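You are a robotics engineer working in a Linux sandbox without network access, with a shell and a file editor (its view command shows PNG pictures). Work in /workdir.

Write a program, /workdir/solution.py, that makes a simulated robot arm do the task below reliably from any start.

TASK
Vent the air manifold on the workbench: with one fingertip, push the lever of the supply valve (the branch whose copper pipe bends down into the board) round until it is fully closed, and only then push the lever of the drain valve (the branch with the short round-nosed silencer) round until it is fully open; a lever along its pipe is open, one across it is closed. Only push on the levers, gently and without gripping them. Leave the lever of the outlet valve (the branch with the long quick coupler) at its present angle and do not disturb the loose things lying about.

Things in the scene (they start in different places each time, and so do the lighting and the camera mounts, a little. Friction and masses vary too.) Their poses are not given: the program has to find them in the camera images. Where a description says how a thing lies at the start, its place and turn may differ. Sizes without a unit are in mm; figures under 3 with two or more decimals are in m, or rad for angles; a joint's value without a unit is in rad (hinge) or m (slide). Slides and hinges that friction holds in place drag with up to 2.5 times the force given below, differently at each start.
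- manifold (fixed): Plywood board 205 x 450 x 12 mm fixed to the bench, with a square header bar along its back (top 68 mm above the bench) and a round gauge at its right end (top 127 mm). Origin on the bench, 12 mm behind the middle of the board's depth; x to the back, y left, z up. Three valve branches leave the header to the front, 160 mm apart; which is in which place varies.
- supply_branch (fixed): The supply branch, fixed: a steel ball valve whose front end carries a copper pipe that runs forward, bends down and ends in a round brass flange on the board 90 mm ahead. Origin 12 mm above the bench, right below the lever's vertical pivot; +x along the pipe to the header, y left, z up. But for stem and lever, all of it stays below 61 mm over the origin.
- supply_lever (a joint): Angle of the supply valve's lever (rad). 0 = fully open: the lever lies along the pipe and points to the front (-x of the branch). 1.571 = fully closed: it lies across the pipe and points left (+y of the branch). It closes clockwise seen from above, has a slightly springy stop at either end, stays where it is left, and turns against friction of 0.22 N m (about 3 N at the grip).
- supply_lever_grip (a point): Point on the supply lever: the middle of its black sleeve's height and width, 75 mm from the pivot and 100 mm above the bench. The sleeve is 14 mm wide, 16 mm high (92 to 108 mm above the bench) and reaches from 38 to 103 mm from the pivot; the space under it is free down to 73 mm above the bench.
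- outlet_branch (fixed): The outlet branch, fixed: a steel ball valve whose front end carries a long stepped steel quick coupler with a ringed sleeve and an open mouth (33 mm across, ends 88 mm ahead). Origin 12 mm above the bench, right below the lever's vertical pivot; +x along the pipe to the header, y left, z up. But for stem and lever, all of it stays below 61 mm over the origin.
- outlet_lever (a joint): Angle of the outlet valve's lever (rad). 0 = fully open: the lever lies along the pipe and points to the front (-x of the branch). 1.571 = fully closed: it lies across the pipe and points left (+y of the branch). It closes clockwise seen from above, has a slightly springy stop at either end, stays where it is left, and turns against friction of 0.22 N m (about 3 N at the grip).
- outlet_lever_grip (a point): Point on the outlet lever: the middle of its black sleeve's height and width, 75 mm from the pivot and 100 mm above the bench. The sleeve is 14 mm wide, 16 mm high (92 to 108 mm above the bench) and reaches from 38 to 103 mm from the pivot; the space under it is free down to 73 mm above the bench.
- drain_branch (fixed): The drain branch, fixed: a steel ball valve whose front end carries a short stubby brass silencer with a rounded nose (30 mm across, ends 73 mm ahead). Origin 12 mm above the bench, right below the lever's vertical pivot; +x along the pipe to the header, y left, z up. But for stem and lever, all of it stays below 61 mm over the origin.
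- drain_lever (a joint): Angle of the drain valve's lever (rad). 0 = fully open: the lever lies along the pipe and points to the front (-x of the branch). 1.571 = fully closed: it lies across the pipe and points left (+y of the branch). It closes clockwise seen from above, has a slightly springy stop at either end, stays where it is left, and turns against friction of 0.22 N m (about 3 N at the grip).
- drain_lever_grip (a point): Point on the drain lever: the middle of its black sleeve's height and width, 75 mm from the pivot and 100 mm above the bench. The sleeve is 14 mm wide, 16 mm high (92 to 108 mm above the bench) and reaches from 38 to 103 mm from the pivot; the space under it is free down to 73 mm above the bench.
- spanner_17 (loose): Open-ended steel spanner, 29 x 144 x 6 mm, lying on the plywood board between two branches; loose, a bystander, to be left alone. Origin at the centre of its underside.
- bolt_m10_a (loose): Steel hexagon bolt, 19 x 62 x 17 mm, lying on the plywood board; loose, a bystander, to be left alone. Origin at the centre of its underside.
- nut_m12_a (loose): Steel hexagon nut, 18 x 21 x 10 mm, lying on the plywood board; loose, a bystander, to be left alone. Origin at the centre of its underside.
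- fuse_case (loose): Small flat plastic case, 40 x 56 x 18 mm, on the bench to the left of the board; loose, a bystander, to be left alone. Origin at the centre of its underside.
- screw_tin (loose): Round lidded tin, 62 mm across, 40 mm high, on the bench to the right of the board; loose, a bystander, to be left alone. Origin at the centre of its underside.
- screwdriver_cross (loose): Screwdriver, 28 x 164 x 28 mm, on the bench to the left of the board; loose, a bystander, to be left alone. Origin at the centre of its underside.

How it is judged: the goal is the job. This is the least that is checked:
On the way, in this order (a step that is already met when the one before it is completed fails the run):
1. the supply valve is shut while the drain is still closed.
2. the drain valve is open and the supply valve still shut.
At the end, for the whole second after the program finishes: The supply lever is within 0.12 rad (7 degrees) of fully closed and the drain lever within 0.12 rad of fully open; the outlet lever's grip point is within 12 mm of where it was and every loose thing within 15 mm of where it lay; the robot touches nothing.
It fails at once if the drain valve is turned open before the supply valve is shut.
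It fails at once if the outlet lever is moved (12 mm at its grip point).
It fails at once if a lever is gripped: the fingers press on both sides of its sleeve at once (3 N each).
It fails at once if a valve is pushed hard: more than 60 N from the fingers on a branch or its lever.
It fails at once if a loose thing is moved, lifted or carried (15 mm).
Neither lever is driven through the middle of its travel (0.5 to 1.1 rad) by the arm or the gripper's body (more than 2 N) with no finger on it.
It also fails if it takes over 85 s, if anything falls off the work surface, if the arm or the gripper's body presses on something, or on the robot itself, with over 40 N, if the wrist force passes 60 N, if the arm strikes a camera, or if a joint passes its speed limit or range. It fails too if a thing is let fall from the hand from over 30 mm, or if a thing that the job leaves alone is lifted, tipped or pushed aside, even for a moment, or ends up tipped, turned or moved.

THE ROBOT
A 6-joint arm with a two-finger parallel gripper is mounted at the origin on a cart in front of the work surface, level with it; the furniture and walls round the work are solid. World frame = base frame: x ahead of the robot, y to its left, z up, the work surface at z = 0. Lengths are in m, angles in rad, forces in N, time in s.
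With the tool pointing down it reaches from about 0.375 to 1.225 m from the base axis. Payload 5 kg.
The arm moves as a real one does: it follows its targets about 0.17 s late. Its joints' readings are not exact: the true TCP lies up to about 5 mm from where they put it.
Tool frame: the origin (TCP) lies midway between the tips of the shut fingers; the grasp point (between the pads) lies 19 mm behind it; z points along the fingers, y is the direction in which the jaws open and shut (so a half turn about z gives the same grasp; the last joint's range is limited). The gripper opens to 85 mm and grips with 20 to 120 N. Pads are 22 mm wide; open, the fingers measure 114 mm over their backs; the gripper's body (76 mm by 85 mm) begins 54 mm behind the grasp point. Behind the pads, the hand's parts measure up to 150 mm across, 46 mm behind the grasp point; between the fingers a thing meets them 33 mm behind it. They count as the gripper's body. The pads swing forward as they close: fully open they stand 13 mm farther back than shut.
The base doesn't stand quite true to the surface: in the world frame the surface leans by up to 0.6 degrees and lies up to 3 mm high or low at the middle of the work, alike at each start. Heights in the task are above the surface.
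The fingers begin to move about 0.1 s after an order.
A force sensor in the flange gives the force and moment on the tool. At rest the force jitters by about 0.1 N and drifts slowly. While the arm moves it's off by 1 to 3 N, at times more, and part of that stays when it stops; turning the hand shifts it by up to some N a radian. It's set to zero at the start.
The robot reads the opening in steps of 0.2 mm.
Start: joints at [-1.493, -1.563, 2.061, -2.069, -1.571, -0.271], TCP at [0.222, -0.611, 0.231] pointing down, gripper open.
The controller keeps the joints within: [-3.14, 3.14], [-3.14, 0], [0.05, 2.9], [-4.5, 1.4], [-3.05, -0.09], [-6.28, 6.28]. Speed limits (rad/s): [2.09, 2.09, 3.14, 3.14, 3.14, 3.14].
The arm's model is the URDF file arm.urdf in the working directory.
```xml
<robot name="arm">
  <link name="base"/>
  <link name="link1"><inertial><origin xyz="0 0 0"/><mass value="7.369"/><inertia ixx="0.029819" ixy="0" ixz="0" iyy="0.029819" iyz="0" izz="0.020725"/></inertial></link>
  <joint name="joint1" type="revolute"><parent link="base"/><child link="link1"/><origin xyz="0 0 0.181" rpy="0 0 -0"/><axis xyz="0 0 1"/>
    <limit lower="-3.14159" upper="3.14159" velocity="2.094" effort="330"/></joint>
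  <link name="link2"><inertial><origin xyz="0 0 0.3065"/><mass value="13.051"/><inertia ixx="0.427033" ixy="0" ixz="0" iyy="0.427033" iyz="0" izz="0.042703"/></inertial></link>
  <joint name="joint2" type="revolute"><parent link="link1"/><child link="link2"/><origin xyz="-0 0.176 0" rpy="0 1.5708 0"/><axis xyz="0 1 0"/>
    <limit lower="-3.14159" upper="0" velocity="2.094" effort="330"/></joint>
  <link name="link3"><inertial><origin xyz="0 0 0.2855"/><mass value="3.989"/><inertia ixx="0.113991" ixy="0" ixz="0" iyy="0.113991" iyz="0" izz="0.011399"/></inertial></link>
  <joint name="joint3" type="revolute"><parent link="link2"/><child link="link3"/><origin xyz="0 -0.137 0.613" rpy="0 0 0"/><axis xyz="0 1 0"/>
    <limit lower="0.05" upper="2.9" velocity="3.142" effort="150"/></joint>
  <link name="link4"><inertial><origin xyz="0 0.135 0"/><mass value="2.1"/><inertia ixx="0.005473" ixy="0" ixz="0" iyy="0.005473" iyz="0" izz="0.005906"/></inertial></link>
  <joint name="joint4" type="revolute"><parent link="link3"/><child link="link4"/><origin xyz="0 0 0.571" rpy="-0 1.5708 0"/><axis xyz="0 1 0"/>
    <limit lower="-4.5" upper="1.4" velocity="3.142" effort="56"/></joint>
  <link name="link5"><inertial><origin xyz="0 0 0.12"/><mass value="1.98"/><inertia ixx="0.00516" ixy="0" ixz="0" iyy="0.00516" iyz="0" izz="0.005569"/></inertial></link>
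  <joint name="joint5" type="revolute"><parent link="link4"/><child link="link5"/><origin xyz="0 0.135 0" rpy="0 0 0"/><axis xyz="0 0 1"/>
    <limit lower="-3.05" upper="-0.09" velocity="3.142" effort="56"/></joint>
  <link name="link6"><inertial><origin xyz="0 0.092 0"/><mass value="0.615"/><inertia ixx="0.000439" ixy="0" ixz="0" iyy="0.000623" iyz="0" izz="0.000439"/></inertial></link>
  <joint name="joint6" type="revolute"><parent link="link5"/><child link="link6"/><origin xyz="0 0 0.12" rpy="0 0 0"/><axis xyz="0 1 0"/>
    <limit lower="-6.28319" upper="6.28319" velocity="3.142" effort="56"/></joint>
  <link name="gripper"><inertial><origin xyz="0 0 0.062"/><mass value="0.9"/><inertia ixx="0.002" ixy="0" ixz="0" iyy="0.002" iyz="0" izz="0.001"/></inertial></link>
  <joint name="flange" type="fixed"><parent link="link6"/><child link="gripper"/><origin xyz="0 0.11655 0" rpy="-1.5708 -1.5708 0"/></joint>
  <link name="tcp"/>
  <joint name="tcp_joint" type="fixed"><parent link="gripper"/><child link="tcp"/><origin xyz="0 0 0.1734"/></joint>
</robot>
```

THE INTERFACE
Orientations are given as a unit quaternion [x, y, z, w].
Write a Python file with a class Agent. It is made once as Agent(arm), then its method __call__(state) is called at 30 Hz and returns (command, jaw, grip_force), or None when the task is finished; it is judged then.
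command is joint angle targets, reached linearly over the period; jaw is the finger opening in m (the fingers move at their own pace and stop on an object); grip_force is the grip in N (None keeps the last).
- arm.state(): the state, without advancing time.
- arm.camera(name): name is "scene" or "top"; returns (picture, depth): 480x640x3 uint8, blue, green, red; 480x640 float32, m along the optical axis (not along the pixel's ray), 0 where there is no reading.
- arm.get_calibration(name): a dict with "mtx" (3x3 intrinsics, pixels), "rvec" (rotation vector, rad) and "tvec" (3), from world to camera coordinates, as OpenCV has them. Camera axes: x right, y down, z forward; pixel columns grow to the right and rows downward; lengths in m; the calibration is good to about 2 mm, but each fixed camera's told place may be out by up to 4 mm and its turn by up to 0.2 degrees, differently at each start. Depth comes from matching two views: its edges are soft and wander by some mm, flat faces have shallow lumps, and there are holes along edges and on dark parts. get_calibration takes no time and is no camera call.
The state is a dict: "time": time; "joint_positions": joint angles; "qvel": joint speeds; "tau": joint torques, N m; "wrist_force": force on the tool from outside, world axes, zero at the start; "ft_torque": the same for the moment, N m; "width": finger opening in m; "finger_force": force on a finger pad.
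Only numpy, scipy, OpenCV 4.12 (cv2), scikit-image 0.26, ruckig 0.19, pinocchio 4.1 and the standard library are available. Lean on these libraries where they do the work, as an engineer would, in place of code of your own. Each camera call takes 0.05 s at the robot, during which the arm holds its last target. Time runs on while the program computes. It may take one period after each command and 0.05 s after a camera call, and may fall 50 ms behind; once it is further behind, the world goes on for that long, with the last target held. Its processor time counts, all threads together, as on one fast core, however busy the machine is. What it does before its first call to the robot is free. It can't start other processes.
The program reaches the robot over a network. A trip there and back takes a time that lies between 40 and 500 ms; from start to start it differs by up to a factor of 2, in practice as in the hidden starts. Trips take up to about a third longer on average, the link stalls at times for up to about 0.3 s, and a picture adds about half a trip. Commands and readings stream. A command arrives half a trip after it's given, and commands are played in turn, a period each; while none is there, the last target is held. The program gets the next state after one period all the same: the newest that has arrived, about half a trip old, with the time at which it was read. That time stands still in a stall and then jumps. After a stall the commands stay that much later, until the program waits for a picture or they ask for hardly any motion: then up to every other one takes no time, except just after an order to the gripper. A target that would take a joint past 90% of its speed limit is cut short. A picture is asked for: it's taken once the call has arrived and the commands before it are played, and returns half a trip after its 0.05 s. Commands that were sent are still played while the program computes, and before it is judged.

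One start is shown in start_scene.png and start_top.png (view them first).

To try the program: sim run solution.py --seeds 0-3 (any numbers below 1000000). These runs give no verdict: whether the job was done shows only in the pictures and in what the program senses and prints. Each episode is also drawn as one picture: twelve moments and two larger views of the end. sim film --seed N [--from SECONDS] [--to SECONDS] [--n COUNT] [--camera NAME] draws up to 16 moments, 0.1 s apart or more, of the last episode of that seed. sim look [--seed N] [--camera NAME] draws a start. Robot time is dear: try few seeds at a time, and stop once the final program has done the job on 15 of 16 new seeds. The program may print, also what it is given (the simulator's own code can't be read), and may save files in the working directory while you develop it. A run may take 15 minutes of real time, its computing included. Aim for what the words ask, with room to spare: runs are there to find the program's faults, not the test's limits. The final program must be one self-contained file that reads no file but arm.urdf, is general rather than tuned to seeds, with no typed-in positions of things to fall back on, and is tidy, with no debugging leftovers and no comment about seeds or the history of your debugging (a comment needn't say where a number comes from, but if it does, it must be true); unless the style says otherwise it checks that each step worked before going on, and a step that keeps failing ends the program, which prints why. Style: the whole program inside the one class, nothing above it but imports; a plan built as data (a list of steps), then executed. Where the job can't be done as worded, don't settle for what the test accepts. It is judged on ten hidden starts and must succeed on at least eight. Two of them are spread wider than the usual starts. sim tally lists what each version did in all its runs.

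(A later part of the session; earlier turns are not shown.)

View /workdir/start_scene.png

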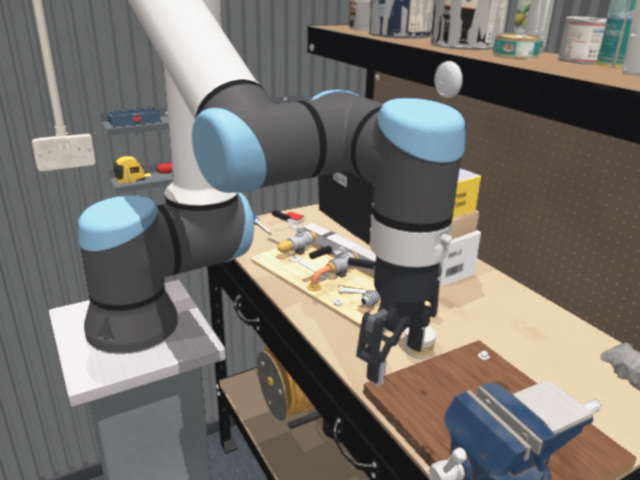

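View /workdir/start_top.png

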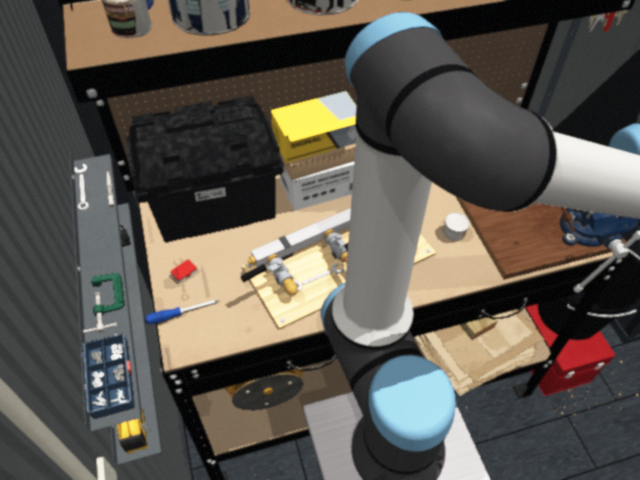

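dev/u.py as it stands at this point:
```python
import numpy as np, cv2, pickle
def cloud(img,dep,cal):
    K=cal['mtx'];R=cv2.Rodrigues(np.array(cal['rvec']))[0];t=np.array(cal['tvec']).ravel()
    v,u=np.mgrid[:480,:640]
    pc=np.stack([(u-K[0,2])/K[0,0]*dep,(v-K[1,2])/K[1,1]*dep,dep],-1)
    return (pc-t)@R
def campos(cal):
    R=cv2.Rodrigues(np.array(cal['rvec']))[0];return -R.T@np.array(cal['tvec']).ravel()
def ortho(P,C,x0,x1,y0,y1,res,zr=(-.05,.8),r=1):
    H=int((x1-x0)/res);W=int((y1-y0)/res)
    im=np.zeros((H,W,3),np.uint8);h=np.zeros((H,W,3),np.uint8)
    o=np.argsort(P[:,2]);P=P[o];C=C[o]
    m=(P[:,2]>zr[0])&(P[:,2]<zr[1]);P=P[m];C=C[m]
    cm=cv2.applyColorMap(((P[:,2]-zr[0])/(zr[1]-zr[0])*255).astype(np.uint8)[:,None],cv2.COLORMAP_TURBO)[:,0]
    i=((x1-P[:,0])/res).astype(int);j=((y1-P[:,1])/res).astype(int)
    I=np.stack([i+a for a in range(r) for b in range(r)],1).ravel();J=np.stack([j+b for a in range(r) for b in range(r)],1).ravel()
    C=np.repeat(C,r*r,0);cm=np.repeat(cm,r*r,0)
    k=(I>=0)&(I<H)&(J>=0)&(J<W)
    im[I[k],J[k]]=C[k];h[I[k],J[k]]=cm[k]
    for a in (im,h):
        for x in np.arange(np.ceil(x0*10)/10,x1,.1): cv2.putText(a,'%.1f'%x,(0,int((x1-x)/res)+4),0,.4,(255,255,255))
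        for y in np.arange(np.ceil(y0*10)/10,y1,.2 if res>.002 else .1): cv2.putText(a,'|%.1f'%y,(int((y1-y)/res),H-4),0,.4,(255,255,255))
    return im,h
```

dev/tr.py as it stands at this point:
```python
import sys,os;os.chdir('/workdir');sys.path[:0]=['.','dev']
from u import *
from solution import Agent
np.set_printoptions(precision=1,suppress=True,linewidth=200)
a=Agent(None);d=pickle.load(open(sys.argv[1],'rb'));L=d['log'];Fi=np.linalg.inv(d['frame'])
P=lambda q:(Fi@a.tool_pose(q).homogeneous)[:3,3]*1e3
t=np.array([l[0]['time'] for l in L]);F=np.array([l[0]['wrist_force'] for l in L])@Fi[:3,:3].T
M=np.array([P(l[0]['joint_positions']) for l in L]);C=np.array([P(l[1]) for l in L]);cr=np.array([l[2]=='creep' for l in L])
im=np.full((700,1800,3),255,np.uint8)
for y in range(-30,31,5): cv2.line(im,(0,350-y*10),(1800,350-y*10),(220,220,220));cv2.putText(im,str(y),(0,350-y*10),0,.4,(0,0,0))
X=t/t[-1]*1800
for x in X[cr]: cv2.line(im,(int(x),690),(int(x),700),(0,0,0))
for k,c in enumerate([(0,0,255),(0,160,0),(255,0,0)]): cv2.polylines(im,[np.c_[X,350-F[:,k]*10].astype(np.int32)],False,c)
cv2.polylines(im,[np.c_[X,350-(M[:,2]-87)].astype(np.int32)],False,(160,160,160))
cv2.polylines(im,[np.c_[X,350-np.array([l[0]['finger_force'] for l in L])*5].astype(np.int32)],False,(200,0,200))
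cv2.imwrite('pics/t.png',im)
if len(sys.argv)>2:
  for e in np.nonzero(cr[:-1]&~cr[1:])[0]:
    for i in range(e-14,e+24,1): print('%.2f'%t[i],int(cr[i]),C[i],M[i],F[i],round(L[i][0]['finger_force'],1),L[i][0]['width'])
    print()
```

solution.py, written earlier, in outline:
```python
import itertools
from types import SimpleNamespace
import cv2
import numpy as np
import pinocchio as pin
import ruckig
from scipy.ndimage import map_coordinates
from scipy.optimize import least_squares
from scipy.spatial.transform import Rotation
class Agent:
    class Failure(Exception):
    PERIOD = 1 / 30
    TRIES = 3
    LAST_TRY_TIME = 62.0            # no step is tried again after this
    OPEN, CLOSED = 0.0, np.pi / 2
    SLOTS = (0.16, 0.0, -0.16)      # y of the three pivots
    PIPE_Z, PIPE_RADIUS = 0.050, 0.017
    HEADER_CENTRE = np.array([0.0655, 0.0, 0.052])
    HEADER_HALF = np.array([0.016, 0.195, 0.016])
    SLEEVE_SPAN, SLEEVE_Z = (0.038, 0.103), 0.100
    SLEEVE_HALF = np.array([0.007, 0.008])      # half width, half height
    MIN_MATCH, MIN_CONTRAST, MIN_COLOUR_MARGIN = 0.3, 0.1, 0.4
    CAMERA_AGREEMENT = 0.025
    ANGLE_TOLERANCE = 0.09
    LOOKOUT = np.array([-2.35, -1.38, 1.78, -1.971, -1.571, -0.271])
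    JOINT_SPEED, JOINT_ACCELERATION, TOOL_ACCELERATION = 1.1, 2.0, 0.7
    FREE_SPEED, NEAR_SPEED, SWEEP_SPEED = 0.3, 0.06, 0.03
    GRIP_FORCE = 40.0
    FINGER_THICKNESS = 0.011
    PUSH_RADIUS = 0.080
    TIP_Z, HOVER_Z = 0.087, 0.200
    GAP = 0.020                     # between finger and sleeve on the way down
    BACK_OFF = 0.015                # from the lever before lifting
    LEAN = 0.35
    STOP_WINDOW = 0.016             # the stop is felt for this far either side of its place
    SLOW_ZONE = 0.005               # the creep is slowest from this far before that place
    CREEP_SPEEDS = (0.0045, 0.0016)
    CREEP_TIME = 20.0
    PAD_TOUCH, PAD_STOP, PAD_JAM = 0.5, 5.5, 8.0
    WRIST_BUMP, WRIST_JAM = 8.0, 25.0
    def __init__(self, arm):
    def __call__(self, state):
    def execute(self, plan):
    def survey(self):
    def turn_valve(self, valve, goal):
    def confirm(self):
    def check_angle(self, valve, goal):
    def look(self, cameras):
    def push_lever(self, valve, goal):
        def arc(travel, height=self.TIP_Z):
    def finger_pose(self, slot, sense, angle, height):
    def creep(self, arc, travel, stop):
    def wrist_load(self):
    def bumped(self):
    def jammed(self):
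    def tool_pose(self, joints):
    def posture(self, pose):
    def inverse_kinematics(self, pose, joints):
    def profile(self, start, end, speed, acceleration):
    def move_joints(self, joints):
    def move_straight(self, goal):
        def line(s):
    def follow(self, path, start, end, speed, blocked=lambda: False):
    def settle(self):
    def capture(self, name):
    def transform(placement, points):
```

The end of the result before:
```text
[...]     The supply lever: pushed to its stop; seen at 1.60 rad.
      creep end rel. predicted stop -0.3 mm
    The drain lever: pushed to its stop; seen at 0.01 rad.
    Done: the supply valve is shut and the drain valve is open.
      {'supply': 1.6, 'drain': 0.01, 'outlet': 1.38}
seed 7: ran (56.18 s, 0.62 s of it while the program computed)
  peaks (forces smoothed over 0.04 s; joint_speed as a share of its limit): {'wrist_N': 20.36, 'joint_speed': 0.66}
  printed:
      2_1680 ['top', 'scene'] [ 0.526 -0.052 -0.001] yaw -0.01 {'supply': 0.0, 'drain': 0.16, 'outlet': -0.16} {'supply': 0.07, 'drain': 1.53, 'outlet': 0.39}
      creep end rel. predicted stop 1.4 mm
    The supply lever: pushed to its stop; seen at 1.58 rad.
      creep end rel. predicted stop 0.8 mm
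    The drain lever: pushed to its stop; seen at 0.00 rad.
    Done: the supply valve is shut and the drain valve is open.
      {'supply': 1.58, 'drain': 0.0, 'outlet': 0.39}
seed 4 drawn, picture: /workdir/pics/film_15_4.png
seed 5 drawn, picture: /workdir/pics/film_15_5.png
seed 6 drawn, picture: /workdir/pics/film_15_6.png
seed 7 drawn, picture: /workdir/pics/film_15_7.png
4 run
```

```bash
cd /workdir; cat > dev/an.py <<'E'
import sys,os;os.chdir('/workdir');sys.path[:0]=['.','dev']
from u import *
from solution import Agent
a=Agent(None)
for f in sys.argv[1:]:
    d=pickle.load(open(f,'rb'));L=d['log'];Fi=np.linalg.inv(d['frame'])
    M=np.array([(Fi@a.tool_pose(l[0]['joint_positions']).homogeneous)[:3,3]*1e3 for l in L]);p=np.array([l[0]['finger_force'] for l in L]);t=np.array([l[0]['time'] for l in L])
    c=p>0;on=np.nonzero(c[1:]&~c[:-1])[0]+1;off=np.nonzero(~c[1:]&c[:-1])[0]+1;o=[]
    low=M[:,2]<88.5;dn=np.nonzero(low[1:]&~low[:-1])[0]
    for i,j in zip(on,off): o.append('[t%.1f-%.1f gap%.0f drag%.1f peak%.1f]'%(t[i],t[j],np.linalg.norm(M[i,:2]-M[dn[dn<i][-1],:2]),np.median(p[i:j]),p[i:j].max()))
    print(f,*o)
E
python dev/an.py data/r2_*; python dev/tr.py data/r2_1680.pkl; sim film --seed 7 --from 31 --to 46 --n 12
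```

View /workdir/pics/t.png

```text
data/r2_1678.pkl [t10.3-26.4 gap21 drag3.1 peak6.4] [t40.1-50.6 gap5 drag1.7 peak5.8]
data/r2_1679.pkl [t9.8-22.8 gap14 drag2.2 peak6.8] [t36.3-47.6 gap12 drag2.3 peak7.3]
data/r2_1680.pkl [t9.7-21.9 gap13 drag2.8 peak8.2] [t35.8-47.7 gap12 drag1.9 peak7.0]
data/r2_1681.pkl [t9.7-21.9 gap16 drag1.5 peak6.4] [t35.5-45.8 gap5 drag1.8 peak5.5]
picture: /workdir/pics/part_0_7.png
```

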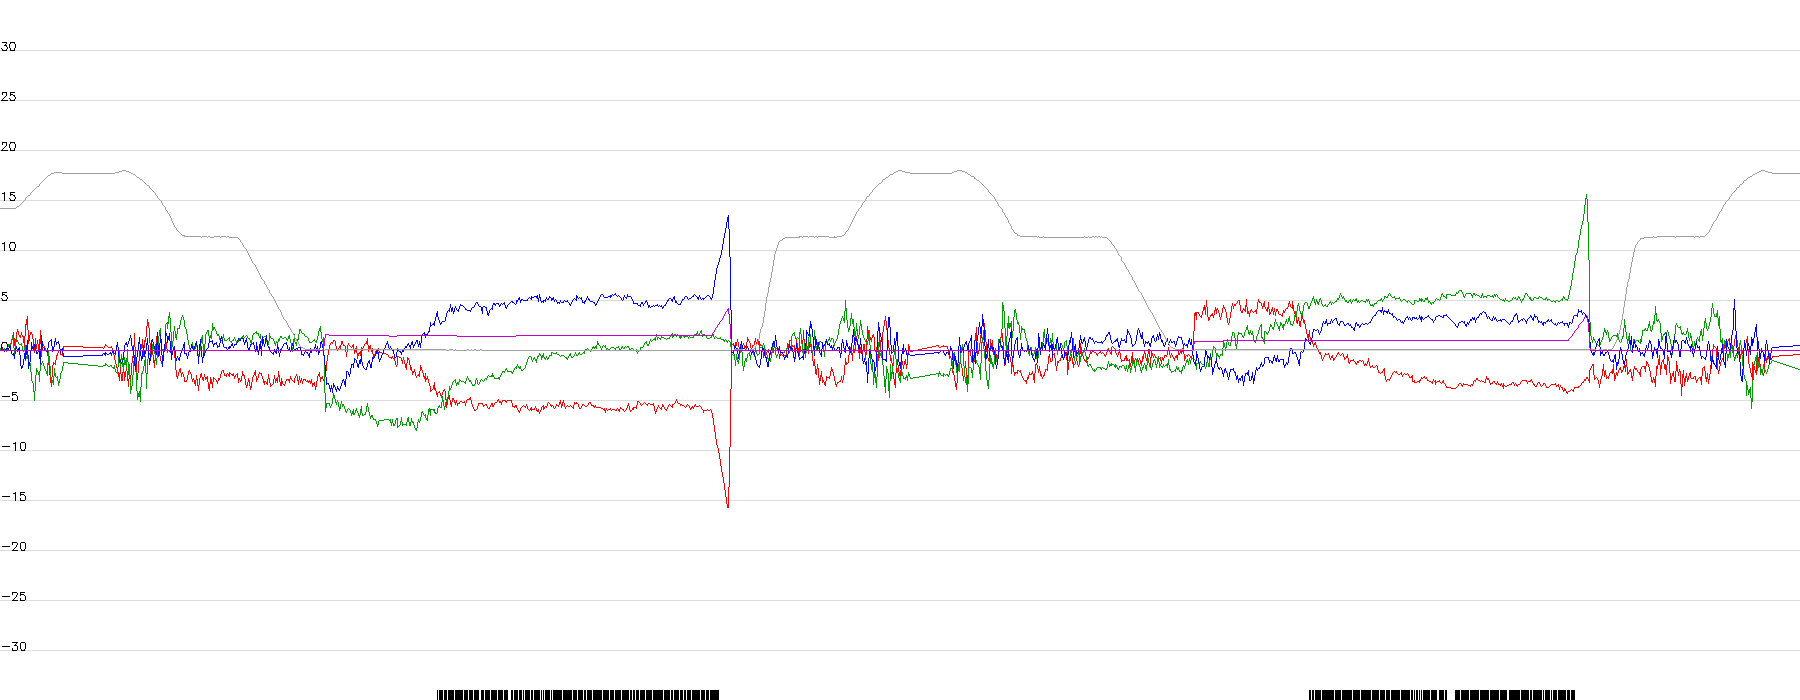

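```bash
cd /workdir; cat > dev/an2.py <<'E'
import sys,os;os.chdir('/workdir');sys.path[:0]=['.','dev']
from u import *
from solution import Agent
np.set_printoptions(precision=1,suppress=True,linewidth=200)
a=Agent(None)
for f in sys.argv[1:]:
    d=pickle.load(open(f,'rb'));L=d['log'];Fi=np.linalg.inv(d['frame'])
    T=np.array([(Fi@a.tool_pose(l[0]['joint_positions']).homogeneous) for l in L]);M=T[:,:3,3]*1e3;p=np.array([l[0]['finger_force'] for l in L])
    c=p>0;on=np.nonzero(c[1:]&~c[:-1])[0]+1
    i=on[-1];print(f,d['slots'])
    for k in range(i-24,i+4,3): print('  ',L[k][0]['time'],M[k]-[0,d['slots']['drain']*1e3,0],T[k,:3,2]*100,T[k,:3,1]*100,round(p[k],1))
E
python dev/an2.py data/r2_* data/r0_*
```

View /workdir/pics/part_0_7.png

```text
data/r2_1678.pkl {'supply': 0.16, 'drain': 0.0, 'outlet': -0.16}
   39.2917 [ 37.4  75.3 113.2] [ 34.3   0.  -93.9] [-92.3  18.6 -33.7] 0.0
   39.4 [ 37.4  75.2 106.8] [ 34.3  -0.  -93.9] [-92.3  18.6 -33.7] 0.0
   39.475 [ 37.4  75.3 102.2] [ 34.3   0.  -93.9] [-92.3  18.6 -33.7] 0.0
   39.5917 [37.4 75.2 95.4] [ 34.3   0.  -93.9] [-92.3  18.6 -33.7] 0.0
   39.7 [37.3 75.2 90.3] [ 34.3  -0.  -93.9] [-92.3  18.6 -33.7] 0.0
   39.8 [37.2 75.2 88.1] [ 34.3  -0.  -93.9] [-92.3  18.6 -33.7] 0.0
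   39.9 [36.8 75.5 87.3] [ 34.3  -0.  -93.9] [-92.4  17.9 -33.7] 0.0
   40.0 [35.  76.2 87. ] [ 34.2  -0.  -94. ] [-92.8  15.7 -33.8] 0.0
   40.0917 [32.6 77.  86.9] [ 33.5   0.  -94.2] [-93.4  12.8 -33.3] 0.6
   40.1917 [29.9 77.9 87.1] [ 32.1  -0.  -94.7] [-94.3   9.2 -31.9] 1.7
data/r2_1679.pkl {'supply': 0.0, 'drain': 0.16, 'outlet': -0.16}
   35.475 [36.8 75.5 98.8] [ 34.3   0.  -93.9] [-92.4  17.8 -33.7] 0.0
   35.575 [36.7 75.5 93.1] [ 34.3  -0.  -93.9] [-92.4  17.8 -33.7] 0.0
   35.6583 [36.7 75.5 89.8] [ 34.3  -0.  -93.9] [-92.4  17.8 -33.7] 0.0
   35.7583 [36.6 75.5 87.9] [ 34.3  -0.  -93.9] [-92.4  17.8 -33.7] 0.0
   35.875 [36.2 75.7 87.2] [ 34.3  -0.  -93.9] [-92.6  17.1 -33.8] 0.0
   35.9583 [34.7 76.2 87. ] [ 34.2  -0.  -94. ] [-92.9  15.3 -33.8] 0.0
   36.05 [32.4 77.1 86.9] [ 33.5   0.  -94.2] [-93.5  12.5 -33.2] 0.0
   36.175 [28.7 78.2 86.8] [ 31.5  -0.  -94.9] [-94.6   8.1 -31.4] 0.0
   36.275 [25.6 79.1 86.9] [ 29.5   0.  -95.5] [-95.4   4.4 -29.5] 0.0
   36.3333 [23.9 79.5 87. ] [ 28.4  -0.  -95.9] [-95.9   2.3 -28.4] 2.1
data/r2_1680.pkl {'supply': 0.0, 'drain': 0.16, 'outlet': -0.16}
   34.9583 [39.  74.5 97.7] [ 34.3   0.  -93.9] [-91.9  20.8 -33.5] 0.0
   35.0667 [39.  74.5 92. ] [ 34.3  -0.  -93.9] [-91.9  20.8 -33.5] 0.0
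   35.125 [38.9 74.5 89.8] [ 34.3  -0.  -93.9] [-91.9  20.8 -33.5] 0.0
   35.2583 [38.9 74.6 87.6] [ 34.3   0.  -93.9] [-91.9  20.7 -33.5] 0.0
   35.3583 [38.2 74.9 87.2] [ 34.3   0.  -93.9] [-92.1  19.8 -33.6] 0.0
   35.4583 [36.4 75.6 87.1] [ 34.3   0.  -93.9] [-92.5  17.3 -33.8] 0.0
   35.55 [33.9 76.5 86.9] [ 34.   -0.  -94.1] [-93.1  14.4 -33.6] 0.0
   35.65 [30.9 77.6 86.8] [ 32.7   0.  -94.5] [-93.9  10.8 -32.5] 0.0
   35.7583 [27.6 78.6 86.8] [ 30.8   0.  -95.1] [-94.9   6.8 -30.7] 0.6
   35.8583 [24.7 79.3 87.1] [ 28.9  -0.  -95.7] [-95.7   3.1 -28.8] 1.7
data/r2_1681.pkl {'supply': -0.16, 'drain': 0.16, 'outlet': 0.0}
   34.675 [ 36.5  75.6 114.2] [ 34.3  -0.  -93.9] [-92.5  17.5 -33.8] 0.0
   34.7917 [ 36.5  75.7 107.3] [ 34.3   0.  -93.9] [-92.5  17.5 -33.8] 0.0
   34.8667 [ 36.5  75.6 102.7] [ 34.3   0.  -93.9] [-92.5  17.5 -33.8] 0.0
   34.9667 [36.5 75.6 96.8] [ 34.3   0.  -93.9] [-92.5  17.5 -33.8] 0.0
   35.0917 [36.4 75.6 90.7] [ 34.3  -0.  -93.9] [-92.5  17.5 -33.7] 0.0
   35.1833 [36.3 75.6 88.3] [ 34.3  -0.  -94. ] [-92.5  17.5 -33.7] 0.0
   35.2833 [36.  75.8 87.4] [ 34.3  -0.  -93.9] [-92.6  17.  -33.8] 0.0
   35.3917 [34.3 76.4 87.1] [ 34.2  -0.  -94. ] [-93.   14.7 -33.8] 0.0
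   35.4833 [31.9 77.3 86.9] [ 33.3   0.  -94.3] [-93.6  11.9 -33. ] 0.0
   35.5917 [28.9 78.2 87. ] [ 31.5  -0.  -94.9] [-94.6   8.1 -31.4] 1.7
data/r0_1549.pkl {'supply': -0.16, 'drain': 0.0, 'outlet': 0.16}
   31.5583 [ 39.1  74.7 100.1] [ 34.3  -0.  -93.9] [-92.1  19.5 -33.6] 0.0
   31.65 [39.  74.8 95.5] [ 34.3   0.  -93.9] [-92.1  19.5 -33.6] 0.0
   31.7583 [39.  74.8 90.8] [ 34.3   0.  -93.9] [-92.1  19.5 -33.6] 0.0
   31.8583 [38.9 74.8 88.3] [ 34.3   0.  -93.9] [-92.1  19.5 -33.6] 0.0
   31.9417 [38.8 74.8 87.5] [ 34.3   0.  -93.9] [-92.2  19.3 -33.6] 0.0
   32.0333 [37.8 75.3 87.1] [ 34.3  -0.  -93.9] [-92.4  18.  -33.7] 0.0
   32.1667 [34.8 76.5 86.9] [ 34.    0.  -94.1] [-93.1  14.2 -33.6] 0.0
   32.2583 [32.1 77.4 86.9] [ 32.8   0.  -94.5] [-93.9  11.  -32.6] 0.0
   32.3583 [29.1 78.3 86.9] [ 31.1   0.  -95. ] [-94.8   7.4 -31. ] 0.0
   32.4583 [26.1 79.1 87.1] [ 29.2  -0.  -95.7] [-95.6   3.7 -29.2] 1.6
```

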